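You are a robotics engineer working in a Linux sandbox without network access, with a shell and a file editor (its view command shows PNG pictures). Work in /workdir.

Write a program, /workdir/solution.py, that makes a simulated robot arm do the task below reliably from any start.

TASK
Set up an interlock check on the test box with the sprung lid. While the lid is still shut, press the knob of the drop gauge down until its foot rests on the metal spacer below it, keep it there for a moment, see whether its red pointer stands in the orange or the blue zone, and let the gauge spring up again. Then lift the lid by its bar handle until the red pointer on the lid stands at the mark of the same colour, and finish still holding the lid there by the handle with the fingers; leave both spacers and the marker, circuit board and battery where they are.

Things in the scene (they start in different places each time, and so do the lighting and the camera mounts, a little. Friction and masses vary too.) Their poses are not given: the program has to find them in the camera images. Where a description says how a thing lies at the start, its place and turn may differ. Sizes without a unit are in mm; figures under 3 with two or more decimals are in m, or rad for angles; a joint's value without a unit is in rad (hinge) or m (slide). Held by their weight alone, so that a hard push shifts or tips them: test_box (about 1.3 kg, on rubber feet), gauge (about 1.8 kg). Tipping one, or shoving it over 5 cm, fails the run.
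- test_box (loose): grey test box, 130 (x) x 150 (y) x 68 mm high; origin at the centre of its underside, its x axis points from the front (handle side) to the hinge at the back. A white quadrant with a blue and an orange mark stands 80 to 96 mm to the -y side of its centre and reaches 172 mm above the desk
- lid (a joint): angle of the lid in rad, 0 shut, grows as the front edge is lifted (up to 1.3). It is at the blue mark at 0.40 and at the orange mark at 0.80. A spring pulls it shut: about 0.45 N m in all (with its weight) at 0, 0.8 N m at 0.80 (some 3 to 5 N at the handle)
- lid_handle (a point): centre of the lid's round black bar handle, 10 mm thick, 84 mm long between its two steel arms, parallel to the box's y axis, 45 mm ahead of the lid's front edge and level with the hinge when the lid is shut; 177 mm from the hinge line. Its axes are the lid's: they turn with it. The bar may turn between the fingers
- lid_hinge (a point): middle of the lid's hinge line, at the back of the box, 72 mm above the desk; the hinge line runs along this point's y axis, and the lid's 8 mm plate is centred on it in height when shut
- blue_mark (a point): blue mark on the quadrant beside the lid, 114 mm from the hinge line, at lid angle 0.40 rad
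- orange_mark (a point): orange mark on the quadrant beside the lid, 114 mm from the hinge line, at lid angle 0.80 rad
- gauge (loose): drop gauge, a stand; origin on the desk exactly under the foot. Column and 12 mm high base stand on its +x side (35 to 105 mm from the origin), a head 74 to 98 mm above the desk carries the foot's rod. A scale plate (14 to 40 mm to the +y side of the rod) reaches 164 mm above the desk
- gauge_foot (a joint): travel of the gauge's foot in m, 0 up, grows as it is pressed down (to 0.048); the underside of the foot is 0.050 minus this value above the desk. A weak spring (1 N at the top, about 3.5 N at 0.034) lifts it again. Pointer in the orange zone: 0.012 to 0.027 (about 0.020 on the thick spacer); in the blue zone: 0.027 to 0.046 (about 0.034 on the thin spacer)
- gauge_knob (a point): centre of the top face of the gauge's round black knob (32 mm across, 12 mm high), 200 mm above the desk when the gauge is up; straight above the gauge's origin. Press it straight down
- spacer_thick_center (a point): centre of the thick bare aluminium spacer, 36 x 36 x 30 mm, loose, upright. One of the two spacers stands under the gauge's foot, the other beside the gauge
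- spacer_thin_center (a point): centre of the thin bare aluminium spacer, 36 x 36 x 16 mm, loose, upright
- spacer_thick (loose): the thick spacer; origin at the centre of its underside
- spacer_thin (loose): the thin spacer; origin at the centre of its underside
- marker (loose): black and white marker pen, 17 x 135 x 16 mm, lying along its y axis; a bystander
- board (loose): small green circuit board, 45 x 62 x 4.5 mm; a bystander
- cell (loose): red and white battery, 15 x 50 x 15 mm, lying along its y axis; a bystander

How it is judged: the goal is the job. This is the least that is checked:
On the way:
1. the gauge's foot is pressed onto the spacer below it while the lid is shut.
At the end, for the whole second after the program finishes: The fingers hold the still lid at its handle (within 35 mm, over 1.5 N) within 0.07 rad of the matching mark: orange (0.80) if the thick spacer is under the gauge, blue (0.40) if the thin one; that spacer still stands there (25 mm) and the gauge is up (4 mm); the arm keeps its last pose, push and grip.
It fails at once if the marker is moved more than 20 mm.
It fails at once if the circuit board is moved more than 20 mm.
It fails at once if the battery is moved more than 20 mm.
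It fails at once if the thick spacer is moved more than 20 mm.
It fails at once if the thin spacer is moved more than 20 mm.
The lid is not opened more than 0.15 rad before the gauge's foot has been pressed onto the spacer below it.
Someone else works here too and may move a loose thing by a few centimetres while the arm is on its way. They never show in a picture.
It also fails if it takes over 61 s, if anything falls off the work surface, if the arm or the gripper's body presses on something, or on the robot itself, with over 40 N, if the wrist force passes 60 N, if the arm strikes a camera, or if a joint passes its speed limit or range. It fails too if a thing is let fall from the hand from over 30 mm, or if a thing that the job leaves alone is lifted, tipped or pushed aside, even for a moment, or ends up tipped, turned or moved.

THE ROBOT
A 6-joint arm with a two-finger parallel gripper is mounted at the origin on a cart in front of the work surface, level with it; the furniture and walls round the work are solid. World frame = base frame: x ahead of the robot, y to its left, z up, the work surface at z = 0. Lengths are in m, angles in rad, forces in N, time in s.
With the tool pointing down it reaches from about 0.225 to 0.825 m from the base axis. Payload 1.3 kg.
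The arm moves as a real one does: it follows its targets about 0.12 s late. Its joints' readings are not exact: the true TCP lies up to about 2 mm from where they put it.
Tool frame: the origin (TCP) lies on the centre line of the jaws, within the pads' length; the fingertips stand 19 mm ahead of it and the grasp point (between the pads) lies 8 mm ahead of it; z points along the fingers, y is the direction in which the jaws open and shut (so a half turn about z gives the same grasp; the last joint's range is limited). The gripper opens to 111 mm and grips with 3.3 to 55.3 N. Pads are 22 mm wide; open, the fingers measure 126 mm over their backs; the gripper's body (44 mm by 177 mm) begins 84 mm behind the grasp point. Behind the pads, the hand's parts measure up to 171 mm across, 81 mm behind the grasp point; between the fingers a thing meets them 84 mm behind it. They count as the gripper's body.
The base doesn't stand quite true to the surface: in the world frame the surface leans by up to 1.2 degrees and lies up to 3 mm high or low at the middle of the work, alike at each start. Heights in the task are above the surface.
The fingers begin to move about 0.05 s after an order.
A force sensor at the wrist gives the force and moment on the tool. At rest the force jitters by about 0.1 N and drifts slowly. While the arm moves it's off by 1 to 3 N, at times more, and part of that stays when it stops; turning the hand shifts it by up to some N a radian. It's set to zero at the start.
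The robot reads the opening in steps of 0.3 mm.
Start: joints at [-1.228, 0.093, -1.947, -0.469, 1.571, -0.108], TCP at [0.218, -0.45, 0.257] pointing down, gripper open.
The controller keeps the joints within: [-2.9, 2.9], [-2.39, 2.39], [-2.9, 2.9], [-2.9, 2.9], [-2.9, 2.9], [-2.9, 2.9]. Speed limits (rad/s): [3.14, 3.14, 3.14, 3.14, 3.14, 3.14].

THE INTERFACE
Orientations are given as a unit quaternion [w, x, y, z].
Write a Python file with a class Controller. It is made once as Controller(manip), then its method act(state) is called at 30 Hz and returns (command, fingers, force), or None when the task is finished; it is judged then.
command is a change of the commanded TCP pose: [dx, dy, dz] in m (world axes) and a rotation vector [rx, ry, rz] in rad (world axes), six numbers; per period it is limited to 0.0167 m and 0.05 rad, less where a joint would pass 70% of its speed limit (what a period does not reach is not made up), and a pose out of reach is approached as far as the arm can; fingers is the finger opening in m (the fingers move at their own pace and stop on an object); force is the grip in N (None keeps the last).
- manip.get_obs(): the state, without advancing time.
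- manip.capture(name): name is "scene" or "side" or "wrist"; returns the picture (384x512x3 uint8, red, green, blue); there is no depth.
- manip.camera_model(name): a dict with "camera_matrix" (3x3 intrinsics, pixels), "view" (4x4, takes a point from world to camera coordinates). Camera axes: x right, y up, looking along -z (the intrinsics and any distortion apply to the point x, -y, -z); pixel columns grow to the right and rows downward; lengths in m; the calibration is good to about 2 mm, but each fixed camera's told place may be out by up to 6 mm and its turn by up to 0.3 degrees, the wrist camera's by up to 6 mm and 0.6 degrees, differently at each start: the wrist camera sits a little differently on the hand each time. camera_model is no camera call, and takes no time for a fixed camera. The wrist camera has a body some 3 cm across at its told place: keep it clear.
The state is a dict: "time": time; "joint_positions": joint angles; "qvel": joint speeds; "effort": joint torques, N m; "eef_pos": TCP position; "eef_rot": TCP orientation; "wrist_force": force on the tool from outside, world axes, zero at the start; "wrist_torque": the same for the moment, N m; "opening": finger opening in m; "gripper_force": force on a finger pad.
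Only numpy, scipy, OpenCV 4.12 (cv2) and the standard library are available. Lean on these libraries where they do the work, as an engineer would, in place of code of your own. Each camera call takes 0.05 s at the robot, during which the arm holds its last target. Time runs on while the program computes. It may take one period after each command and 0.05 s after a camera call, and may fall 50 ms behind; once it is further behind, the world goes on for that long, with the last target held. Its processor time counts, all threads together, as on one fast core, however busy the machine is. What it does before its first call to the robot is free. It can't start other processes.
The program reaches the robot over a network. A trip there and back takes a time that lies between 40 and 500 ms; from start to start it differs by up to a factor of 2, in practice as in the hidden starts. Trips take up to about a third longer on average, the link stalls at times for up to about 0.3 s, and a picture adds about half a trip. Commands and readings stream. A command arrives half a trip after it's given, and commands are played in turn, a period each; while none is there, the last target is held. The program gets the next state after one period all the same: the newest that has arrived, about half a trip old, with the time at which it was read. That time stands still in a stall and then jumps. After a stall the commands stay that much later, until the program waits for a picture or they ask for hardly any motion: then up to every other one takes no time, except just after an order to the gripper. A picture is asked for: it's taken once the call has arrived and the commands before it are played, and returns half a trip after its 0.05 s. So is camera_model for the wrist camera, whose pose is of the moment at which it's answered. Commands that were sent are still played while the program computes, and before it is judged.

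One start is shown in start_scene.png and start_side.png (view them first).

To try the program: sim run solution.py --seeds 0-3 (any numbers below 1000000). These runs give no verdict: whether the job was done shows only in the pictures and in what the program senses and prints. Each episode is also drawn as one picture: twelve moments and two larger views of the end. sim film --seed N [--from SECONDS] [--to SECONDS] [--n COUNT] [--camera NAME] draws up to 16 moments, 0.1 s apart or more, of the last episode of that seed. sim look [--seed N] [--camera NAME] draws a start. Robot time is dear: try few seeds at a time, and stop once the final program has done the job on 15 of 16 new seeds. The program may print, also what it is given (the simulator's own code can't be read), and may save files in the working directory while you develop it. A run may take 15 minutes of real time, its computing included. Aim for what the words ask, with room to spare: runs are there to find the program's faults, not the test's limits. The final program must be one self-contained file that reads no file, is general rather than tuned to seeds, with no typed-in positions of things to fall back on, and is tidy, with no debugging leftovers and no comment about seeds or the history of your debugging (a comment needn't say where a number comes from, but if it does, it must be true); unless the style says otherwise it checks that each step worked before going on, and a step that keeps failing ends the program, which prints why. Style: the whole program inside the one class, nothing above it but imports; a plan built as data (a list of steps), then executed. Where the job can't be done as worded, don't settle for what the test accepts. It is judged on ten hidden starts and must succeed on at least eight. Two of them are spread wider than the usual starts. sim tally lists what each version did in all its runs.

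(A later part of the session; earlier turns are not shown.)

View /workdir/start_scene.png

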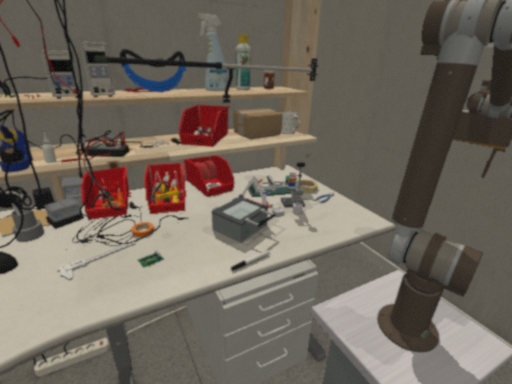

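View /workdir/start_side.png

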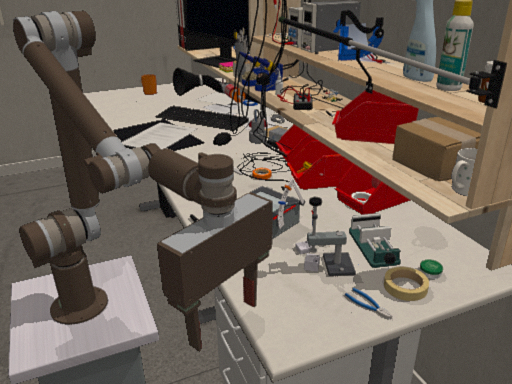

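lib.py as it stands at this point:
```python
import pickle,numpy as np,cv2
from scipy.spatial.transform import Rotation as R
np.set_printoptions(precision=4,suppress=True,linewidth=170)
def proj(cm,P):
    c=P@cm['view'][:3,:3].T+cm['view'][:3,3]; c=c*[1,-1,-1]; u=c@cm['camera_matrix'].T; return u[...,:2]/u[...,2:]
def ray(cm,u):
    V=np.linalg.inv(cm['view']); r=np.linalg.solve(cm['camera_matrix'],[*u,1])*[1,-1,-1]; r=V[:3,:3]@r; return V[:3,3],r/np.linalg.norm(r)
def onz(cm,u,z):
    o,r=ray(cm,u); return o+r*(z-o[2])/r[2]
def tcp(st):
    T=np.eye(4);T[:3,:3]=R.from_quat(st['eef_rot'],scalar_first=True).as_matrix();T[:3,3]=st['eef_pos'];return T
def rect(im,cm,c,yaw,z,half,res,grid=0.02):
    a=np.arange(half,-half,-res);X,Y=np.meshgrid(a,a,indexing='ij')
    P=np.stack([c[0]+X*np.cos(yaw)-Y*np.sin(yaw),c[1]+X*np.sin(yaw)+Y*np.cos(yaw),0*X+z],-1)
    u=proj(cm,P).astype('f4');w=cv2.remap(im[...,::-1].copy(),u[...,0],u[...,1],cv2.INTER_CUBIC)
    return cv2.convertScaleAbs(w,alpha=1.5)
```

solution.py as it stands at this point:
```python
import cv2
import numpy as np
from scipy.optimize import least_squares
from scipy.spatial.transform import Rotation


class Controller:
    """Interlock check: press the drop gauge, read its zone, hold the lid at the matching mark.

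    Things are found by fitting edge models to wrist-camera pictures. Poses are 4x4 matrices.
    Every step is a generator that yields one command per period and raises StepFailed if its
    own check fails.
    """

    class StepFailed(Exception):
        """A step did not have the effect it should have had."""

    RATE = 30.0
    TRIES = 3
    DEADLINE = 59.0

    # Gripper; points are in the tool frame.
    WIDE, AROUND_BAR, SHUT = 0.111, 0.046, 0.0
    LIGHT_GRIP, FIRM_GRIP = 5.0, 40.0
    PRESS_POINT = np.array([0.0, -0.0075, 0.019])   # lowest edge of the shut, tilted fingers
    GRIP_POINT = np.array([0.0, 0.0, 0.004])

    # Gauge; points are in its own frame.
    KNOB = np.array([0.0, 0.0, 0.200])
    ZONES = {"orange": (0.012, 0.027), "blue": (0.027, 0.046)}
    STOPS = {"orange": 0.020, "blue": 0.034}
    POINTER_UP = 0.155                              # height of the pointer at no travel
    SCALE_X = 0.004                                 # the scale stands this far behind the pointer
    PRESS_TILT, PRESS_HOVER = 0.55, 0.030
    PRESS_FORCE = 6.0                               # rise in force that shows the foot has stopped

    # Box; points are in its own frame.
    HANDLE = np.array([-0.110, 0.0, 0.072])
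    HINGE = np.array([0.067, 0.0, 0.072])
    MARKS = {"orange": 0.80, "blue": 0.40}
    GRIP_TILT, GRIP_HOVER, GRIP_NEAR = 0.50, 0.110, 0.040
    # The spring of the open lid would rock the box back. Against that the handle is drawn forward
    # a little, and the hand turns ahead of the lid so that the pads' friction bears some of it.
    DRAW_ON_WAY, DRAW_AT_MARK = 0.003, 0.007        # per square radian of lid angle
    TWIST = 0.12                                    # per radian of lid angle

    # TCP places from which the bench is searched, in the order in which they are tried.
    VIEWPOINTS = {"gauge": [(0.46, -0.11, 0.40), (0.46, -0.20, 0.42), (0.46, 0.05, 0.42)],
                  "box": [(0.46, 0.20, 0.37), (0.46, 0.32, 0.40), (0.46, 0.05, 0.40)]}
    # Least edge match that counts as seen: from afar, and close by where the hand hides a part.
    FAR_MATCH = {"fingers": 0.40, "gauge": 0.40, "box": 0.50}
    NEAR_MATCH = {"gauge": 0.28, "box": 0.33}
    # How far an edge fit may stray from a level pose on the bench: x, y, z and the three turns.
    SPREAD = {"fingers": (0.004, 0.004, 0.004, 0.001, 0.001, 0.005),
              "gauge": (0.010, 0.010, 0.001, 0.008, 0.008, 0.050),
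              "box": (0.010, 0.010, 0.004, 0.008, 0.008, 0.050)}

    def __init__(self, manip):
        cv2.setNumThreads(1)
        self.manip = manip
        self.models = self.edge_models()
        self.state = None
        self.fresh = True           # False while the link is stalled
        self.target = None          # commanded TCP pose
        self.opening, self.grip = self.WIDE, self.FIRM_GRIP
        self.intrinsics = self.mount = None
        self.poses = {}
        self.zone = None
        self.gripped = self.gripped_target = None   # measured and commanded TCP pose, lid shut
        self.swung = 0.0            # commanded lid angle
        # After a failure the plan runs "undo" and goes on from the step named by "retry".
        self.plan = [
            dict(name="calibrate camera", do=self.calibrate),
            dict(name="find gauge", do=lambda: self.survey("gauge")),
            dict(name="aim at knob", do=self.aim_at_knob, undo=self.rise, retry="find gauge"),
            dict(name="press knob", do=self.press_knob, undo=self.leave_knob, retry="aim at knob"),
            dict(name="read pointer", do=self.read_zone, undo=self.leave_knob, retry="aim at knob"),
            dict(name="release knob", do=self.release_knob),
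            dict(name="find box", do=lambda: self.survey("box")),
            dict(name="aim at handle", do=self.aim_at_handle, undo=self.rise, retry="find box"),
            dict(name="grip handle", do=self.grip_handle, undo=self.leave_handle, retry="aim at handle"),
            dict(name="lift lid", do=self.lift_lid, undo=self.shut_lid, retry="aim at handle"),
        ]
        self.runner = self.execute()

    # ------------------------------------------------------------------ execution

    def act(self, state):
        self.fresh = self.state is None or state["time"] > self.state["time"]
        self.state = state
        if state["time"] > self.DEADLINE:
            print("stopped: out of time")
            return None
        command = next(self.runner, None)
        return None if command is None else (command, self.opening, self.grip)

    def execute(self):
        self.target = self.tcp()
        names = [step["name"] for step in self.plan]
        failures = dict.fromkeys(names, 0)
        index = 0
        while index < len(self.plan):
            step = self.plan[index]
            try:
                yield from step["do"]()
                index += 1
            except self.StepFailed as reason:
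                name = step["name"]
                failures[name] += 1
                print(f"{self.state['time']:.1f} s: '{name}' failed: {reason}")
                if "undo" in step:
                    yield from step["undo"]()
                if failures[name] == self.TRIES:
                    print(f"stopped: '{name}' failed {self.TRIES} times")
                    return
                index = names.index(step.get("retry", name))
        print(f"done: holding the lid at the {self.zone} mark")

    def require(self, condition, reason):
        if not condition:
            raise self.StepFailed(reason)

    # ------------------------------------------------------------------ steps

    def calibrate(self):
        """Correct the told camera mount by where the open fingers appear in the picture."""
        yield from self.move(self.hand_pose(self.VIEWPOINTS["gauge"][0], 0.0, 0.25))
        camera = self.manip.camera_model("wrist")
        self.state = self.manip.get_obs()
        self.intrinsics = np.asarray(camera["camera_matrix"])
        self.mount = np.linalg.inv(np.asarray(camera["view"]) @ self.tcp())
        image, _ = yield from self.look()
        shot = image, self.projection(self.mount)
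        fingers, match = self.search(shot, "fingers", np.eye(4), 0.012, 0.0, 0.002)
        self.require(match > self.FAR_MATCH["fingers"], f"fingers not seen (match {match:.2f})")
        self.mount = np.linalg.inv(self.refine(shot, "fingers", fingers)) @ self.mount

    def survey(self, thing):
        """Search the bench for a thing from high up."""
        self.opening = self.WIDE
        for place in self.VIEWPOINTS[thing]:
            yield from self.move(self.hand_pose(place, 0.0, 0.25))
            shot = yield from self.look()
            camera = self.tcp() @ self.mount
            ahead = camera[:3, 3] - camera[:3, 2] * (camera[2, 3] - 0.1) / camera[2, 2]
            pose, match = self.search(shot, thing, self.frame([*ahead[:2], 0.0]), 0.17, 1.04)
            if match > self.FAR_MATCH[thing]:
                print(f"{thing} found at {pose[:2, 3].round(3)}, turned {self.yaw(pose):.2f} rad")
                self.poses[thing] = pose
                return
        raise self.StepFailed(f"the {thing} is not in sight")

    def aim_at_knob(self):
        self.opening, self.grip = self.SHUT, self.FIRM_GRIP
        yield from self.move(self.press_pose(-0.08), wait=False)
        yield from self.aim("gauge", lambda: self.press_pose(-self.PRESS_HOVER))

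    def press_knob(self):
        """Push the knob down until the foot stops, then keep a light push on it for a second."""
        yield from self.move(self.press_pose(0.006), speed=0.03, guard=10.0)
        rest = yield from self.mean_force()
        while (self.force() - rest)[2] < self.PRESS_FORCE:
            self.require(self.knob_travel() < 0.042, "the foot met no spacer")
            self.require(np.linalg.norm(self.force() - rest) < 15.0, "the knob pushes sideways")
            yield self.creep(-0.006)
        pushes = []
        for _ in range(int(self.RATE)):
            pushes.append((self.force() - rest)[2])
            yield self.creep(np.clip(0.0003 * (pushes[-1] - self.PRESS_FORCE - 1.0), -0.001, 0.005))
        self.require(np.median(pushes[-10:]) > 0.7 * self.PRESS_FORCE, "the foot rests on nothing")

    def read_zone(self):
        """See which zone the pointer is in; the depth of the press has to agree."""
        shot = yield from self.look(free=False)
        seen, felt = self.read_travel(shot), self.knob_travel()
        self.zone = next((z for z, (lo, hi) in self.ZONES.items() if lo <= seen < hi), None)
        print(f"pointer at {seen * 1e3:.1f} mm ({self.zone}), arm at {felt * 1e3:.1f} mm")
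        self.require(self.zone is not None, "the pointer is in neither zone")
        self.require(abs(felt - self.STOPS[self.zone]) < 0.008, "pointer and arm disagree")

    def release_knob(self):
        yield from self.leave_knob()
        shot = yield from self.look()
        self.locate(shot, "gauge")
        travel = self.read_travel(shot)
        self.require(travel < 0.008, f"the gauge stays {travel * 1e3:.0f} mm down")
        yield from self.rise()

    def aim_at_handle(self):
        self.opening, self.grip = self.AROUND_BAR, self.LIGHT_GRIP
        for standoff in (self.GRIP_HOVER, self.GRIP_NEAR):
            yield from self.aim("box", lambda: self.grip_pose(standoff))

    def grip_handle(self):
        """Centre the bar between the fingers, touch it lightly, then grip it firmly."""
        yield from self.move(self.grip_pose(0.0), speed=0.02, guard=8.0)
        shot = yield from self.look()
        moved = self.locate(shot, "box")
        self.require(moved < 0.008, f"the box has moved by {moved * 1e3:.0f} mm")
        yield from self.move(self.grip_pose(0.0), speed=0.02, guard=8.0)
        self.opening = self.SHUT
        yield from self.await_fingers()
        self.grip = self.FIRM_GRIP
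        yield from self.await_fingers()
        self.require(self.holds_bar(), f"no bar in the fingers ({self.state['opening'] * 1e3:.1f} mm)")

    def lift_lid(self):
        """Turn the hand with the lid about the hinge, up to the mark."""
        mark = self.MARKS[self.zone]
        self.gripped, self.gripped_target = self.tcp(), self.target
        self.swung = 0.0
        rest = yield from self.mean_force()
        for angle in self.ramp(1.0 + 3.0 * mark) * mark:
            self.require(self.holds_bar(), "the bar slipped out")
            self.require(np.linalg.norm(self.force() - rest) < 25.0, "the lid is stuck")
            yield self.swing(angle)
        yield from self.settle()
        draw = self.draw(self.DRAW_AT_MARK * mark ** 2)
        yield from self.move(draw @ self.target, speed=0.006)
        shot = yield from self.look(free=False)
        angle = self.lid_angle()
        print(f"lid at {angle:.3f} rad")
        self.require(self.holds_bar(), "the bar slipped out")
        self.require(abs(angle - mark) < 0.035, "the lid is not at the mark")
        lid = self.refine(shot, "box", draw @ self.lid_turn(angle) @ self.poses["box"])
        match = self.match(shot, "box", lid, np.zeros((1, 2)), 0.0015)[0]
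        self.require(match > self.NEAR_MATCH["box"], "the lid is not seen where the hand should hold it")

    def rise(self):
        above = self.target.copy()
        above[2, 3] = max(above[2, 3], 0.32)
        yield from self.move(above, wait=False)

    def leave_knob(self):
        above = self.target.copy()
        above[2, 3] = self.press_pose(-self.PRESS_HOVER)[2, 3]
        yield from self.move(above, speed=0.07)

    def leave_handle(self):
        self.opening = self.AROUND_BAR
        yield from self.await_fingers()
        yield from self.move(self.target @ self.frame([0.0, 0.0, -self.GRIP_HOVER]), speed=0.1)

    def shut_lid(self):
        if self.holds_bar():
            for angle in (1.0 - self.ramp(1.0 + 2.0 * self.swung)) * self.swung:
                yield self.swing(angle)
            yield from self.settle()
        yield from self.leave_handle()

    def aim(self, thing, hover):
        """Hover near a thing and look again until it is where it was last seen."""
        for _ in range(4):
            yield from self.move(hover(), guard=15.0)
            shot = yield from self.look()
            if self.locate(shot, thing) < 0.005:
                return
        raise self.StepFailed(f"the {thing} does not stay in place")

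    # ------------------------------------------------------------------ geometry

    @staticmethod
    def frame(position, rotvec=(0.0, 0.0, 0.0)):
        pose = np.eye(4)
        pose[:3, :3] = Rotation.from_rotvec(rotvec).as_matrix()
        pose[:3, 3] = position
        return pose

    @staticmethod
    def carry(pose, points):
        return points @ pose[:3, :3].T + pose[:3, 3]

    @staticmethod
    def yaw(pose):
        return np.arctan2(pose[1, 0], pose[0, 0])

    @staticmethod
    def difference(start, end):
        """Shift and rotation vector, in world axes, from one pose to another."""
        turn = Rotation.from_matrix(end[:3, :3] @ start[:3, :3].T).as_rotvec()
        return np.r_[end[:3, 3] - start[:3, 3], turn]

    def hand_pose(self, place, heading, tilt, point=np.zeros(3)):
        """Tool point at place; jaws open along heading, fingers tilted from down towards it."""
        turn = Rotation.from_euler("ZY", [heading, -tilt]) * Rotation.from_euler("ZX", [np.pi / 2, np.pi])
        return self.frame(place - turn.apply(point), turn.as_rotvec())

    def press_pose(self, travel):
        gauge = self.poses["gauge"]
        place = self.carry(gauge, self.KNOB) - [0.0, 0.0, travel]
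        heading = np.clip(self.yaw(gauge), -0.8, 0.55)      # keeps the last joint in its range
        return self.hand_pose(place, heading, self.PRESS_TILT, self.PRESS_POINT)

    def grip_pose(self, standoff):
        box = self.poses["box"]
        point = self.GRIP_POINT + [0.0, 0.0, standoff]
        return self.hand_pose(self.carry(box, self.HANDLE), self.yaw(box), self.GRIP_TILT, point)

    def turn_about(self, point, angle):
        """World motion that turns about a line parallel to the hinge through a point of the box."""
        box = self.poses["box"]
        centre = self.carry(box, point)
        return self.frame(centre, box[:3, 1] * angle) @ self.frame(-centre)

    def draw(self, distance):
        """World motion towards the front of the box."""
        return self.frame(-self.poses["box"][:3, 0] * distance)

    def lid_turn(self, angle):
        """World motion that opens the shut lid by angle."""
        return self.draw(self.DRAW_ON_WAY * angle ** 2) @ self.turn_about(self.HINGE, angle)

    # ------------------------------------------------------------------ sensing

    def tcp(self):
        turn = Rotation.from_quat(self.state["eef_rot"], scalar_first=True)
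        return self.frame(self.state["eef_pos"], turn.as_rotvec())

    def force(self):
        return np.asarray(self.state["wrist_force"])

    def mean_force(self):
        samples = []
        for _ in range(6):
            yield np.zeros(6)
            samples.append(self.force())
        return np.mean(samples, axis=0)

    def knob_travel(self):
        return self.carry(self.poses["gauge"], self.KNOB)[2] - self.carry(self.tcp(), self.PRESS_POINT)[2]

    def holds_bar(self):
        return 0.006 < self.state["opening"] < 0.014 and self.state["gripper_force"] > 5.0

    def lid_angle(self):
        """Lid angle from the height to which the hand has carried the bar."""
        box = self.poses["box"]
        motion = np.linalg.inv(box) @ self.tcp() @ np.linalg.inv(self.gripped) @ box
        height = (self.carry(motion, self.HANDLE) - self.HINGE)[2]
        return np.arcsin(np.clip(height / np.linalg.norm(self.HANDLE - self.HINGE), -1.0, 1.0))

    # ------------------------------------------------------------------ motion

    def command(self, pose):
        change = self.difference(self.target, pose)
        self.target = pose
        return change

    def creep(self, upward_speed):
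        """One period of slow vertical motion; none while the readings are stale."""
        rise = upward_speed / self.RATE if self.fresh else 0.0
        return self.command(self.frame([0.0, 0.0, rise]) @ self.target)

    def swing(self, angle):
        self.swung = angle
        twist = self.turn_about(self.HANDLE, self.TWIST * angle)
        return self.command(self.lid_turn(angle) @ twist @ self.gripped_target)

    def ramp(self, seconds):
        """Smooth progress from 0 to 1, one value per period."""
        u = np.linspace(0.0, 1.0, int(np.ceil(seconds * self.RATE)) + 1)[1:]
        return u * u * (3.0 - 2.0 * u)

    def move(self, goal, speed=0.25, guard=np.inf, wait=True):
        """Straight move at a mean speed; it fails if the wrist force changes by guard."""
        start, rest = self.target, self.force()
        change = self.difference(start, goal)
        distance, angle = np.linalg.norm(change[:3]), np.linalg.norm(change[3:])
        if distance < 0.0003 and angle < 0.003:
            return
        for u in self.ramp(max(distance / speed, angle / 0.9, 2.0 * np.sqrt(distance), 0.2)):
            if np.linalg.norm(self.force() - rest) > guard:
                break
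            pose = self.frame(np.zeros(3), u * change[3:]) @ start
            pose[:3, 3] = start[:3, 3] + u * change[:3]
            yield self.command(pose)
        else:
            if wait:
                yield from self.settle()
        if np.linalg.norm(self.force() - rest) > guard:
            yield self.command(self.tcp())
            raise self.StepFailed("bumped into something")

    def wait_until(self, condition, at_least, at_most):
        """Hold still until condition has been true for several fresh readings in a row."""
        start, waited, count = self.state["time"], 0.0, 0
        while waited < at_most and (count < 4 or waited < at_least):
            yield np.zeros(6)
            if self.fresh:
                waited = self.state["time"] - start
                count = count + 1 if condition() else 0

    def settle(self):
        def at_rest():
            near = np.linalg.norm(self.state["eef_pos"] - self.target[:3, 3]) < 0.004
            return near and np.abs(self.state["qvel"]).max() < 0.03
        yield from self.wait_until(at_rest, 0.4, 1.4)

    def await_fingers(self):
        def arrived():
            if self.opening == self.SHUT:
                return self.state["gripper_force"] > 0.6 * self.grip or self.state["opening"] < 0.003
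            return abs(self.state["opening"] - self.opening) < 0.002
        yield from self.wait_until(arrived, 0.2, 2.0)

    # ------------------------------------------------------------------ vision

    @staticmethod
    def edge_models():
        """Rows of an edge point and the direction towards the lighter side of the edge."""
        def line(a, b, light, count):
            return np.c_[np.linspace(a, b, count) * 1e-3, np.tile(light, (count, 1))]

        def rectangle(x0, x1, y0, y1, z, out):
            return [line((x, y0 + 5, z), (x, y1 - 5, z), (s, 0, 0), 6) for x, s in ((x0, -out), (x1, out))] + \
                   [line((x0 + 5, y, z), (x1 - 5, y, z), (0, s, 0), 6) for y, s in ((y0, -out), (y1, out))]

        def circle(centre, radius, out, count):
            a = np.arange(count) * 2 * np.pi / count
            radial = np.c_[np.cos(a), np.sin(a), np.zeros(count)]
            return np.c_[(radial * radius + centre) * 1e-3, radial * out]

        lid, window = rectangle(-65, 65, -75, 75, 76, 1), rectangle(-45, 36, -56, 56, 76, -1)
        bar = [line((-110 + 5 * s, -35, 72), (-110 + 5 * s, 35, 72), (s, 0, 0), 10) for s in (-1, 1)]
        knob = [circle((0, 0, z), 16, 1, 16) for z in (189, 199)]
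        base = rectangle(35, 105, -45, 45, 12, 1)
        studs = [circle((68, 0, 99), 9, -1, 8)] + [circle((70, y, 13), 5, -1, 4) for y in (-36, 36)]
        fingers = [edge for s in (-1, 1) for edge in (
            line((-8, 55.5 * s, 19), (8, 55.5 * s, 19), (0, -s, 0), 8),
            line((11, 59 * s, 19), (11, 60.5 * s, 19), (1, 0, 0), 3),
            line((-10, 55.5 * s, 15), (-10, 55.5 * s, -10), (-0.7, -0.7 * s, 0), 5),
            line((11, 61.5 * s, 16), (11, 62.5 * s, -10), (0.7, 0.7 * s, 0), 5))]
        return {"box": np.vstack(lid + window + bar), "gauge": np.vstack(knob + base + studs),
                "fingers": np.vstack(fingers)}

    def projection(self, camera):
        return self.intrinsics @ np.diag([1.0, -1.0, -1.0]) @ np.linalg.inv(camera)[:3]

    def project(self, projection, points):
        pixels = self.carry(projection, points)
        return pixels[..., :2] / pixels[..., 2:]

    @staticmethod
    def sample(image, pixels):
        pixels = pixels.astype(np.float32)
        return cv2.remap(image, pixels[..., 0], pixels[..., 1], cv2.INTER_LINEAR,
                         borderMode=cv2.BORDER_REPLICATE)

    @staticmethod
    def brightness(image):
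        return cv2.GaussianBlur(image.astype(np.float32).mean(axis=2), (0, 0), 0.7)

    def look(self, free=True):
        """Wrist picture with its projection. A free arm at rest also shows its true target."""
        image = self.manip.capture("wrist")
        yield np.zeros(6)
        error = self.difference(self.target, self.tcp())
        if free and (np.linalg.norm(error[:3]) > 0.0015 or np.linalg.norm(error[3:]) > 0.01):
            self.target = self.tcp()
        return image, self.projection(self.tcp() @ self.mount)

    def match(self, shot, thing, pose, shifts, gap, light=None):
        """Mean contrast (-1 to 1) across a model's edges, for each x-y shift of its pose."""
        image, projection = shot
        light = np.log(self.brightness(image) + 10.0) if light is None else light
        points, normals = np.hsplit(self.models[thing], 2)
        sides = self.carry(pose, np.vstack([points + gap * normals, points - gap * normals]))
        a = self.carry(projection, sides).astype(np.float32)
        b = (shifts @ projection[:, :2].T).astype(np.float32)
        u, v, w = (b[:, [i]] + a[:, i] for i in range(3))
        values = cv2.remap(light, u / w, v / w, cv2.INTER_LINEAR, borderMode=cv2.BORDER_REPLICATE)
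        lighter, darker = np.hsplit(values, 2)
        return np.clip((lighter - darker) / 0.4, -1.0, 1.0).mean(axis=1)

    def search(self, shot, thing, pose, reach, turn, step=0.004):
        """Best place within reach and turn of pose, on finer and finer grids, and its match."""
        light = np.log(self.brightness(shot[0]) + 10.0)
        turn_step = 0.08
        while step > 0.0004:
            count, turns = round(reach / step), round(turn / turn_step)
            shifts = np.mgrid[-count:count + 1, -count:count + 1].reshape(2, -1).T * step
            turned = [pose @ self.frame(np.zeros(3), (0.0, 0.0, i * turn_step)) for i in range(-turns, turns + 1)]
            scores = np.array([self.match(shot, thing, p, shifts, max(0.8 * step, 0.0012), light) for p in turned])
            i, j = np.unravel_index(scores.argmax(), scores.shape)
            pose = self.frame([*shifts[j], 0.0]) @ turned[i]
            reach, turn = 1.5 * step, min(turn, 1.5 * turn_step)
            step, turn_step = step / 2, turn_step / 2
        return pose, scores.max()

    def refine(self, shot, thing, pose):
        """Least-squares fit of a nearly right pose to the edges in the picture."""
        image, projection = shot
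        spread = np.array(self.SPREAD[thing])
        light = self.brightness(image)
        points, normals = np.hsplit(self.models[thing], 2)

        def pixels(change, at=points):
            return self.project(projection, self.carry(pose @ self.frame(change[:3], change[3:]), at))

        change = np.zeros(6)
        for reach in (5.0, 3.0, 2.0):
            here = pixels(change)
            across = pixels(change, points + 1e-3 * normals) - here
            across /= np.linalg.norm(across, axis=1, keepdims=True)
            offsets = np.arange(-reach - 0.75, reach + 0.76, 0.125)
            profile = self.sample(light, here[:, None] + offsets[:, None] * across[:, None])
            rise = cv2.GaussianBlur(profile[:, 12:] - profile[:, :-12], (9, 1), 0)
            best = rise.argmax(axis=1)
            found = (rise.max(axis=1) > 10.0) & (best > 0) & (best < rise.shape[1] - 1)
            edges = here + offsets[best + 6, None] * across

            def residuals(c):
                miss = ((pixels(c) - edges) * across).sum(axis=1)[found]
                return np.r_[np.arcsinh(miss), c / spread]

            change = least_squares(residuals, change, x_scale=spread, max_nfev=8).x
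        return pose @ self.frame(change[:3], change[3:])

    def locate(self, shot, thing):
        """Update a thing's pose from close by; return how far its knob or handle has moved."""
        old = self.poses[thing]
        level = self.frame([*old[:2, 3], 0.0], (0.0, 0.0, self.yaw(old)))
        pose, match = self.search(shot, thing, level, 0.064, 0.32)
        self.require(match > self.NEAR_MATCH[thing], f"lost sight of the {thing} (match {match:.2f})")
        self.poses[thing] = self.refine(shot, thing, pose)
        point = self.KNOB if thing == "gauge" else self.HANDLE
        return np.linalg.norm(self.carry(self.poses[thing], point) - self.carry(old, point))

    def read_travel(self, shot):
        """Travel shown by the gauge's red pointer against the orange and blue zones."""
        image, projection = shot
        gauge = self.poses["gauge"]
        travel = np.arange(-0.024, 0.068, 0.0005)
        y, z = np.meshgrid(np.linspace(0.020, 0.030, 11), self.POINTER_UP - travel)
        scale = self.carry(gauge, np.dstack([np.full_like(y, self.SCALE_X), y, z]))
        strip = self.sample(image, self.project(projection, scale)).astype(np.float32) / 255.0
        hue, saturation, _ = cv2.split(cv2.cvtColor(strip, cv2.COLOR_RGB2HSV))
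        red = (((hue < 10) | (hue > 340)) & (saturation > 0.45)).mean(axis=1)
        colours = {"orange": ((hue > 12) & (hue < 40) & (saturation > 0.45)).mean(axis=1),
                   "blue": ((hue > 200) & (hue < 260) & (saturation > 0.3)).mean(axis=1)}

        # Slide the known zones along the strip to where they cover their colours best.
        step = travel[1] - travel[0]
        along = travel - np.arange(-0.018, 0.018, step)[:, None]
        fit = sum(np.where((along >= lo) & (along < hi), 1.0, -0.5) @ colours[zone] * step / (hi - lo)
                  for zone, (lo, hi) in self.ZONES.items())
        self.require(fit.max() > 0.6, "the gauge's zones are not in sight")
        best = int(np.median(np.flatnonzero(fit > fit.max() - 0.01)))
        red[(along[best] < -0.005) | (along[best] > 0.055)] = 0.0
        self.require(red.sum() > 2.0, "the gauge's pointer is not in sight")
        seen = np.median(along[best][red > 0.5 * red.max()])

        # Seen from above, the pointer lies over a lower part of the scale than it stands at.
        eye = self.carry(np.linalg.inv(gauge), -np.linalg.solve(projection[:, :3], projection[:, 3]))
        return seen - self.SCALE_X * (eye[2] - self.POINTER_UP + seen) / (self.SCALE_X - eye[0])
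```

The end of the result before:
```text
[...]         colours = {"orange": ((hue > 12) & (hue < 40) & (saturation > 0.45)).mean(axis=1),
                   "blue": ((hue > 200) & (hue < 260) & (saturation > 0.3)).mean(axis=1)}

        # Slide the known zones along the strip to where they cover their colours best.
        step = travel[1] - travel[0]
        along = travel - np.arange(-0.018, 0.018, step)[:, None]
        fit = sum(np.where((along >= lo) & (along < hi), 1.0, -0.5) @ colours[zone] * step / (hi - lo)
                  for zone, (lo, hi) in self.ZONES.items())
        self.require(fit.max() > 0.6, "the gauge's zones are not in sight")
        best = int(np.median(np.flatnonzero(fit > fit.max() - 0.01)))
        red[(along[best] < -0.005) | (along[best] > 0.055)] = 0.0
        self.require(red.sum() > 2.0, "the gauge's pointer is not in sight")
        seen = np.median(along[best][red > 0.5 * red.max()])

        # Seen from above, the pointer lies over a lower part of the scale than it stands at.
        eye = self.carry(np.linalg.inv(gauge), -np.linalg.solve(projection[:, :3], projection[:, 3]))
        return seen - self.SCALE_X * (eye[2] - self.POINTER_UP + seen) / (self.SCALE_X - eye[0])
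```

```bash
cd /workdir; python3 - <<'E'
s=open('solution.py').read()
def rep(a,b):
    global s
    assert s.count(a)==1,a
    s=s.replace(a,b)
rep('''            return [line((x, y0 + 5, z), (x, y1 - 5, z), (s, 0, 0), 6) for x, s in ((x0, -out), (x1, out))] + \\
                   [line((x0 + 5, y, z), (x1 - 5, y, z), (0, s, 0), 6) for y, s in ((y0, -out), (y1, out))]
''','''            ends = [line((x, y0 + 5, z), (x, y1 - 5, z), (s, 0, 0), 6) for x, s in ((x0, -out), (x1, out))]
            sides = [line((x0 + 5, y, z), (x1 - 5, y, z), (0, s, 0), 6) for y, s in ((y0, -out), (y1, out))]
            return ends + sides
''')
rep('''            turned = [pose @ self.frame(np.zeros(3), (0.0, 0.0, i * turn_step)) for i in range(-turns, turns + 1)]
            scores = np.array([self.match(shot, thing, p, shifts, max(0.8 * step, 0.0012), light) for p in turned])
''','''            yaws = np.arange(-turns, turns + 1) * turn_step
            turned = [pose @ self.frame(np.zeros(3), (0.0, 0.0, yaw)) for yaw in yaws]
            gap = max(0.8 * step, 0.0012)
            scores = np.array([self.match(shot, thing, p, shifts, gap, light) for p in turned])
''')
rep('''"""Rows of an edge point and the direction towards the lighter side of the edge."""''','''"""Rows of an edge point and the direction to its lighter side; sizes here are in mm."""''')
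open('solution.py','w').write(s)
E
cat > t3.py <<'E'
import glob
from lib import *
from solution import Controller
c=Controller(None)
V={'plain':lambda x:x,'dark':lambda x:x*.5,'bright':lambda x:x*1.4,'warm':lambda x:x*[1.15,1,.8],'cool':lambda x:x*[.85,1,1.2],'haze':lambda x:x*.85+25}
for f in sorted(glob.glob('data/r_*.pkl')):
    d=pickle.load(open(f,'rb'));i=[i for i,s in enumerate(d['shots']) if s[1]['opening']<.002 and s[1]['gripper_force']>2][-1];o=[]
    for j in (i,i+1):
        (im,P),st,_,_=d['shots'][j];c.poses=d['shots'][j if j==i else j+1][2]
        for k,g in V.items():
            try:o.append('%5.1f'%(1e3*c.read_travel((np.clip(g(im.astype(float)),0,255).astype('u1'),P))))
            except c.StepFailed as e:o.append(' '+str(e)[12:16])
    print(f[7:13],d['zone'][:4],*o)
E
python3 t3.py
```

```text
13ba7b oran  22.2  21.8  22.2  22.5  21.0  22.2   2.9   2.6   3.4   2.6   1.0   2.9
191b0a oran  21.2  21.2  21.2  21.9  20.2  21.2   2.3   2.3   2.3   3.0   1.3   2.5
2edf3e oran  21.6  21.6  21.6  22.3  20.4  22.0   2.8   2.8   2.8   3.3   1.6   3.0
3f8016 blue  35.4  35.4  35.4  34.2  35.6  35.1   0.3  -0.1   0.3   1.5  -0.8   0.6
4683d9 oran  21.2  21.2  21.2  21.9  20.0  21.2   3.1   2.8   3.1   3.3   1.2   2.6
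4f662e oran  20.9  20.9  20.9  21.9  19.8  21.4   3.0   3.0   3.0   3.0   1.4   2.1
66e889 blue  35.5  35.3  35.5  34.6  35.7  35.5   2.6   2.6   2.6   2.8   1.4   2.3
7bc347 oran  22.0  22.0  22.0  22.7  20.8  22.0   1.9   1.9   2.1   1.9  -0.3   1.9
7f92dc oran  21.2  21.2  21.2  21.9  20.2  21.2   2.3   2.3   2.3   3.0   1.3   2.5
82eee6 blue  35.9  36.1  35.9  34.9  35.9  36.1   1.0   1.0   1.0   2.0  -0.6   0.8
8e157a oran  21.1  21.1  21.1  22.5  20.2  21.1   2.8   2.6   2.8   2.8   0.7   2.6
a5bca6 oran  22.0  22.0  22.0  22.4  20.6  22.0   2.4   2.4   2.4   2.4   0.7   2.4
bb95d0 blue  34.6  34.9  34.9  34.2  35.3  34.9   2.2   2.2   2.4   2.4   1.5   2.0
ca5e87 blue  35.0  35.0  35.0  34.7  35.2  35.5   2.1   2.4   2.4   2.1   0.7   2.1
fead82 oran  22.2  21.8  22.2  22.5  21.0  22.2   2.9   2.6   3.4   2.6   1.0   2.9
```

```bash
cd /workdir; md5sum solution.py; sim run solution.py --seeds 100-107 | tee f1.txt | grep -v drawn
```

```text
4776abdf37bd67002cf2564bb65252c0  solution.py
seed 100: ran (33.21 s, 0.8 s of it while the program computed)
  peaks (forces smoothed over 0.04 s; joint_speed as a share of its limit): {'wrist_N': 10.57, 'joint_speed': 0.57}
  printed:
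    gauge found at [ 0.558 -0.229], turned 0.53 rad
    pointer at 35.7 mm (blue), arm at 30.2 mm
    box found at [0.592 0.23 ], turned -0.01 rad
    lid at 0.402 rad
    done: holding the lid at the blue mark
seed 101: ran (33.23 s, 0.78 s of it while the program computed)
  peaks (forces smoothed over 0.04 s; joint_speed as a share of its limit): {'wrist_N': 11.57, 'joint_speed': 0.61}
  printed:
    gauge found at [ 0.533 -0.147], turned -0.18 rad
    pointer at 35.3 mm (blue), arm at 32.0 mm
    box found at [0.628 0.205], turned 0.38 rad
    lid at 0.403 rad
    done: holding the lid at the blue mark
seed 102: ran (32.57 s, 0.47 s of it while the program computed)
  peaks (forces smoothed over 0.04 s; joint_speed as a share of its limit): {'wrist_N': 11.13, 'joint_speed': 0.6}; upsets: ['test_box was moved 26 mm at 18.8 s']
  printed:
    gauge found at [ 0.463 -0.087], turned -0.06 rad
    pointer at 21.5 mm (orange), arm at 18.8 mm
    box found at [0.503 0.252], turned 0.10 rad
    lid at 0.798 rad
    done: holding the lid at the orange mark
seed 103: ran (34.85 s, 1.17 s of it while the program computed)
  peaks (forces smoothed over 0.04 s; joint_speed as a share of its limit): {'wrist_N': 11.24, 'joint_speed': 0.66}; upsets: ['test_box was moved 18 mm at 21.1 s']
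  printed:
    gauge found at [ 0.465 -0.287], turned 0.03 rad
    pointer at 21.9 mm (orange), arm at 16.3 mm
    box found at [0.545 0.263], turned 0.41 rad
    lid at 0.800 rad
    done: holding the lid at the orange mark
seed 104: ran (33.06 s, 0.59 s of it while the program computed)
  peaks (forces smoothed over 0.04 s; joint_speed as a share of its limit): {'wrist_N': 11.65, 'joint_speed': 0.48}
  printed:
    gauge found at [ 0.49  -0.142], turned 0.22 rad
    pointer at 35.5 mm (blue), arm at 32.5 mm
    box found at [0.542 0.122], turned -0.60 rad
    lid at 0.400 rad
    done: holding the lid at the blue mark
seed 105: ran (34.33 s, 0.81 s of it while the program computed)
  peaks (forces smoothed over 0.04 s; joint_speed as a share of its limit): {'wrist_N': 13.0, 'joint_speed': 0.61}; upsets: ['test_box was moved 29 mm at 21.3 s']
  printed:
    gauge found at [ 0.438 -0.147], turned 0.10 rad
    pointer at 20.9 mm (orange), arm at 18.2 mm
    box found at [0.553 0.214], turned 0.00 rad
    lid at 0.798 rad
    done: holding the lid at the orange mark
seed 106: ran (32.58 s, 0.81 s of it while the program computed)
  peaks (forces smoothed over 0.04 s; joint_speed as a share of its limit): {'wrist_N': 10.89, 'joint_speed': 0.59}
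  printed:
    gauge found at [ 0.51  -0.146], turned -0.42 rad
    pointer at 35.2 mm (blue), arm at 31.9 mm
    box found at [0.635 0.189], turned -0.18 rad
    lid at 0.402 rad
    done: holding the lid at the blue mark
seed 107: ran (34.06 s, 0.77 s of it while the program computed)
  peaks (forces smoothed over 0.04 s; joint_speed as a share of its limit): {'wrist_N': 10.04, 'joint_speed': 0.66}
  printed:
    gauge found at [ 0.416 -0.243], turned 0.14 rad
    pointer at 35.0 mm (blue), arm at 31.2 mm
    box found at [0.542 0.126], turned 0.18 rad
    lid at 0.401 rad
    done: holding the lid at the blue mark
8 run
```

```bash
cd /workdir; sim run solution.py --seeds 108-115 | tee f2.txt | grep -v drawn
cat > ends.py <<'E'
import sys,re,cv2,numpy as np
t=open(sys.argv[1]).read();o=[]
for (s,f),z in zip(sorted(re.findall(r'seed (\d+) drawn, picture: (\S+)',t)),re.findall(r'mm \((\w+)\)',t)):
    im=cv2.imread(f)[675:,600:][130:380,210:450];im=cv2.resize(im,None,fx=2.1,fy=2.1,interpolation=cv2.INTER_CUBIC);cv2.putText(im,s+' '+z,(5,20),0,.7,(0,160,0),2);o.append(im)
cv2.imwrite(sys.argv[2],np.vstack([np.hstack(o[:4]),np.hstack(o[4:])]))
E
python3 ends.py f1.txt m.png; python3 ends.py f2.txt m2.png
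```

View /workdir/m.png

View /workdir/m2.png

```text
seed 108: ran (33.15 s, 0.79 s of it while the program computed)
  peaks (forces smoothed over 0.04 s; joint_speed as a share of its limit): {'wrist_N': 10.78, 'joint_speed': 0.51}; upsets: ['test_box was moved 27 mm at 19.5 s']
  printed:
    gauge found at [ 0.459 -0.167], turned -0.02 rad
    pointer at 21.7 mm (orange), arm at 18.3 mm
    box found at [0.6   0.129], turned -0.44 rad
    lid at 0.796 rad
    done: holding the lid at the orange mark
seed 109: ran (33.62 s, 0.83 s of it while the program computed)
  peaks (forces smoothed over 0.04 s; joint_speed as a share of its limit): {'wrist_N': 12.44, 'joint_speed': 0.6}
  printed:
    gauge found at [ 0.434 -0.159], turned -0.13 rad
    pointer at 34.2 mm (blue), arm at 32.9 mm
    box found at [0.495 0.303], turned 0.25 rad
    lid at 0.399 rad
    done: holding the lid at the blue mark
seed 110: ran (33.94 s, 0.8 s of it while the program computed)
  peaks (forces smoothed over 0.04 s; joint_speed as a share of its limit): {'wrist_N': 10.98, 'joint_speed': 0.6}
  printed:
    gauge found at [ 0.457 -0.164], turned 0.08 rad
    pointer at 35.4 mm (blue), arm at 32.9 mm
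    box found at [0.587 0.316], turned 0.27 rad
    lid at 0.403 rad
    done: holding the lid at the blue mark
seed 111: ran (34.18 s, 0.88 s of it while the program computed)
  peaks (forces smoothed over 0.04 s; joint_speed as a share of its limit): {'wrist_N': 11.36, 'joint_speed': 0.56}
  printed:
    gauge found at [ 0.456 -0.263], turned 0.35 rad
    pointer at 35.9 mm (blue), arm at 31.2 mm
    box found at [0.584 0.24 ], turned -0.03 rad
    lid at 0.403 rad
    done: holding the lid at the blue mark
seed 112: ran (36.88 s, 1.12 s of it while the program computed)
  peaks (forces smoothed over 0.04 s; joint_speed as a share of its limit): {'wrist_N': 11.74, 'joint_speed': 0.53}
  printed:
    gauge found at [ 0.408 -0.258], turned -0.19 rad
    pointer at 21.2 mm (orange), arm at 17.6 mm
    box found at [0.506 0.347], turned -0.26 rad
    lid at 0.797 rad
    done: holding the lid at the orange mark
seed 113: ran (33.13 s, 0.75 s of it while the program computed)
  peaks (forces smoothed over 0.04 s; joint_speed as a share of its limit): {'wrist_N': 11.13, 'joint_speed': 0.56}
  printed:
    gauge found at [ 0.45  -0.193], turned -0.48 rad
    pointer at 21.4 mm (orange), arm at 17.7 mm
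    box found at [0.476 0.26 ], turned -0.02 rad
    lid at 0.800 rad
    done: holding the lid at the orange mark
seed 114: ran (33.02 s, 0.71 s of it while the program computed)
  peaks (forces smoothed over 0.04 s; joint_speed as a share of its limit): {'wrist_N': 10.54, 'joint_speed': 0.67}
  printed:
    gauge found at [ 0.392 -0.262], turned -0.06 rad
    pointer at 20.3 mm (orange), arm at 17.6 mm
    box found at [0.513 0.207], turned 0.18 rad
    lid at 0.800 rad
    done: holding the lid at the orange mark
seed 115: ran (34.18 s, 0.76 s of it while the program computed)
  peaks (forces smoothed over 0.04 s; joint_speed as a share of its limit): {'wrist_N': 10.27, 'joint_speed': 0.65}
  printed:
    gauge found at [ 0.435 -0.249], turned -0.08 rad
    pointer at 34.8 mm (blue), arm at 31.1 mm
    box found at [0.57  0.192], turned 0.11 rad
    lid at 0.403 rad
    done: holding the lid at the blue mark
8 run
```

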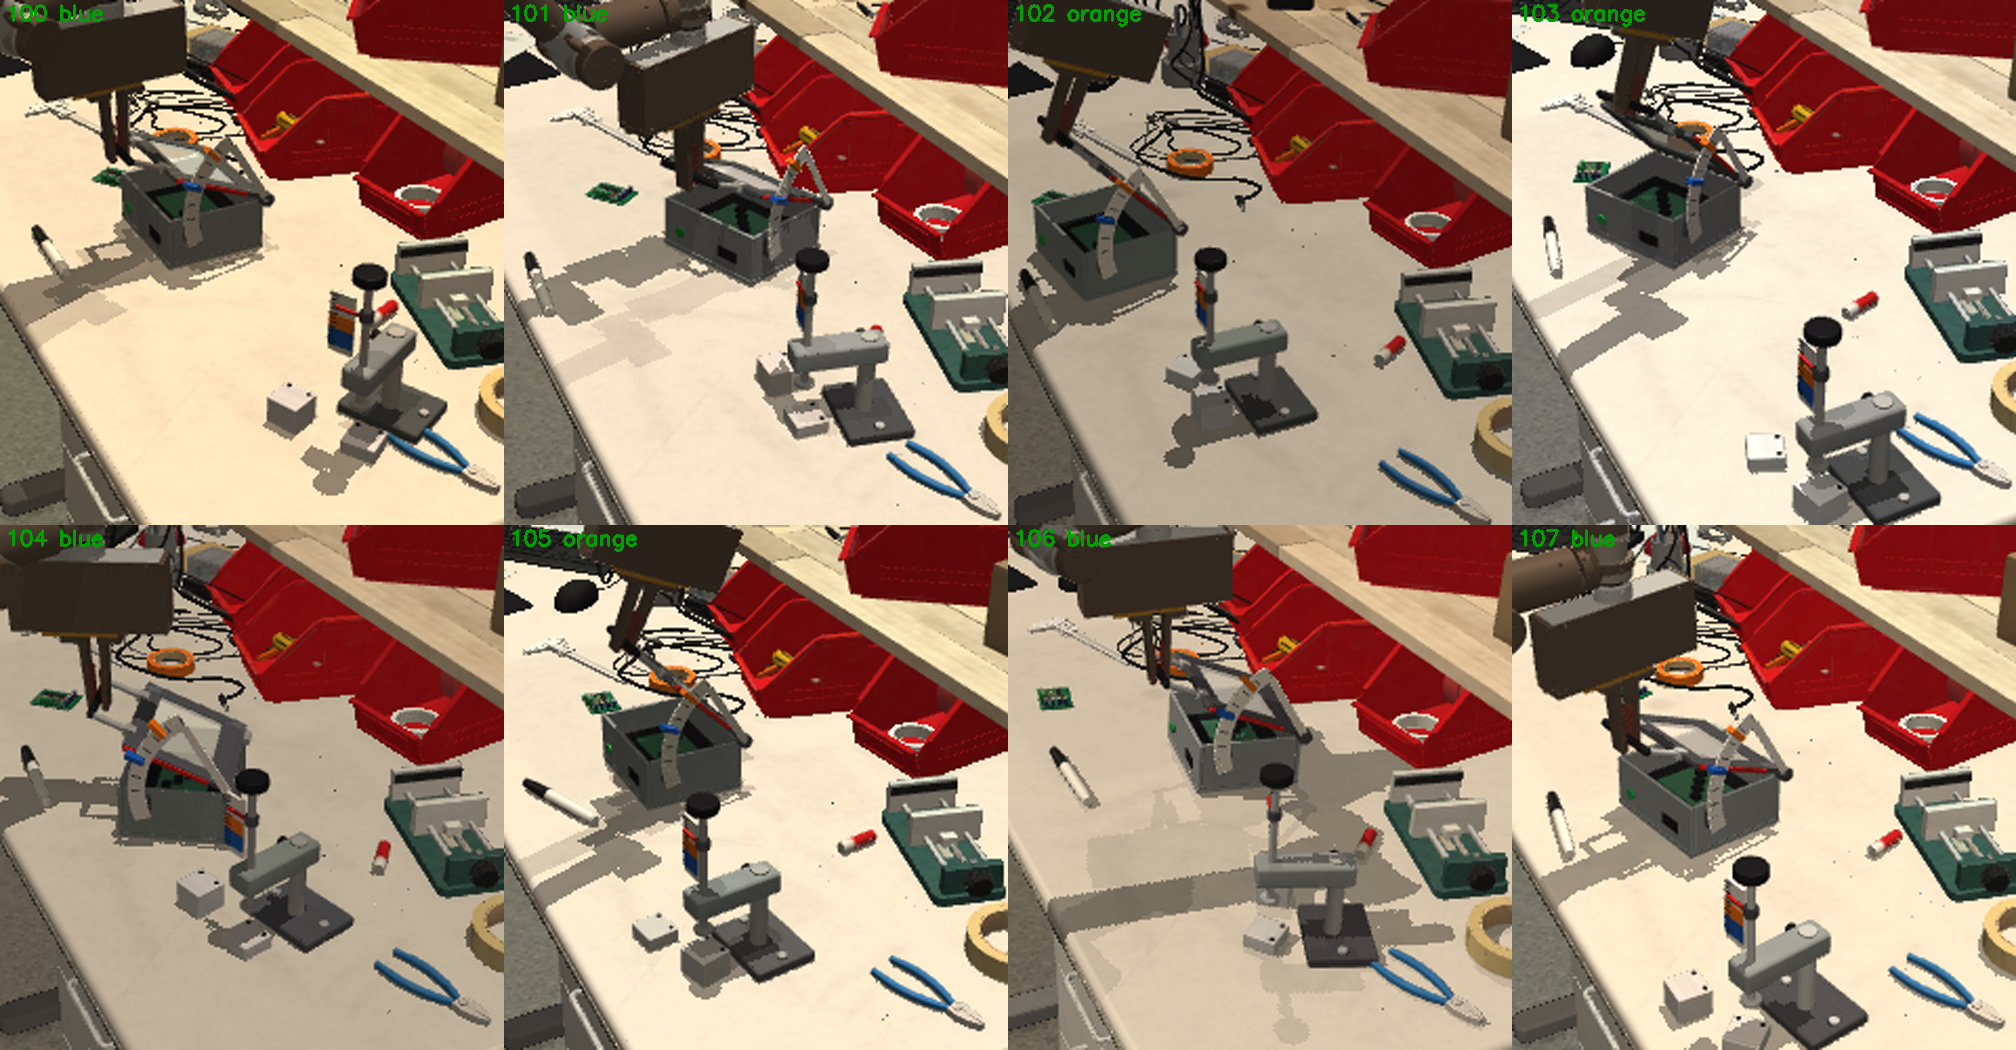

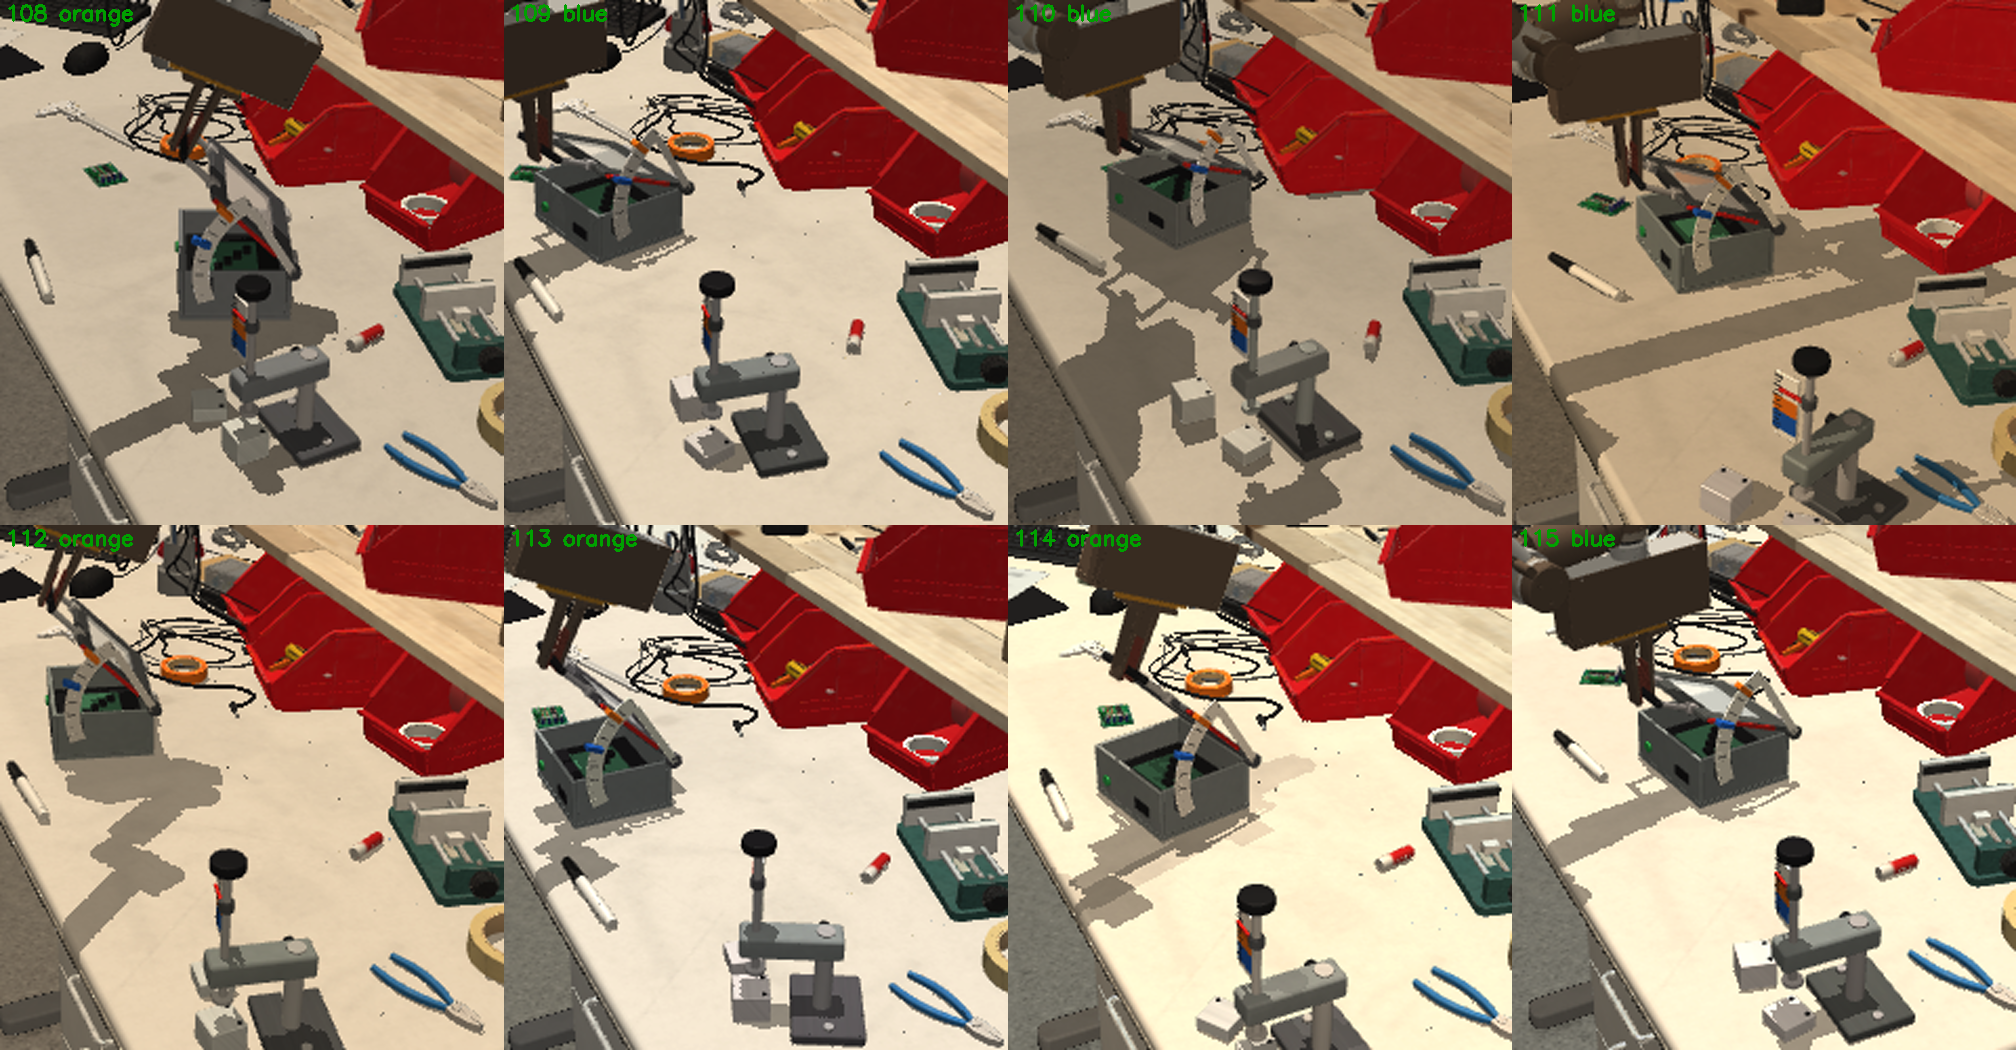

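```bash
cd /workdir; md5sum solution.py; sim tally; mkdir -p dev && mv a?.py ba*.py t?.py tr.py tip.py probe?.py dev.py devf.py fault.py wrap.py fk.py lib.py show.py sumry.py ends.py mont.py sol_v3.py *.txt m.png m2.png data dev/; rm -rf __pycache__; ls
```

```text
4776abdf37bd67002cf2564bb65252c0  solution.py
version 1, probe0.py: 1 runs, on seeds 0; peak wrist force 2 N, highest fall 0 mm, largest shift of a thing to be left alone 0 mm
version 2, probe1.py: 3 runs, on seeds 0-2; peak wrist force 5 N, highest fall 0 mm, largest shift of a thing to be left alone 0 mm
version 3, dev.py: 2 runs, on seeds 0-1; peak wrist force 11 N, highest fall 0 mm, largest shift of a thing to be left alone 0 mm
version 4, dev.py: 6 runs, on seeds 2-7; peak wrist force 13 N, highest fall 0 mm, largest shift of a thing to be left alone 0 mm
version 5, devf.py: 1 runs, on seeds 4; peak wrist force 11 N, highest fall 0 mm, largest shift of a thing to be left alone 0 mm
version 6, dev.py: 2 runs, on seeds 4,7; peak wrist force 12 N, highest fall 0 mm, largest shift of a thing to be left alone 0 mm
version 7, dev.py: 2 runs, on seeds 4,7; peak wrist force 11 N, highest fall 0 mm, largest shift of a thing to be left alone 0 mm
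version 8, dev.py: 2 runs, on seeds 1,4; peak wrist force 11 N, highest fall 0 mm, largest shift of a thing to be left alone 0 mm
version 9, solution.py as it stands: 16 runs, on seeds 100-115; peak wrist force 13 N, highest fall 0 mm, largest shift of a thing to be left alone 0 mm
dev
pics
solution.py
start_scene.png
start_side.png
mv: cannot stat 'tr.py': No such file or directory
```

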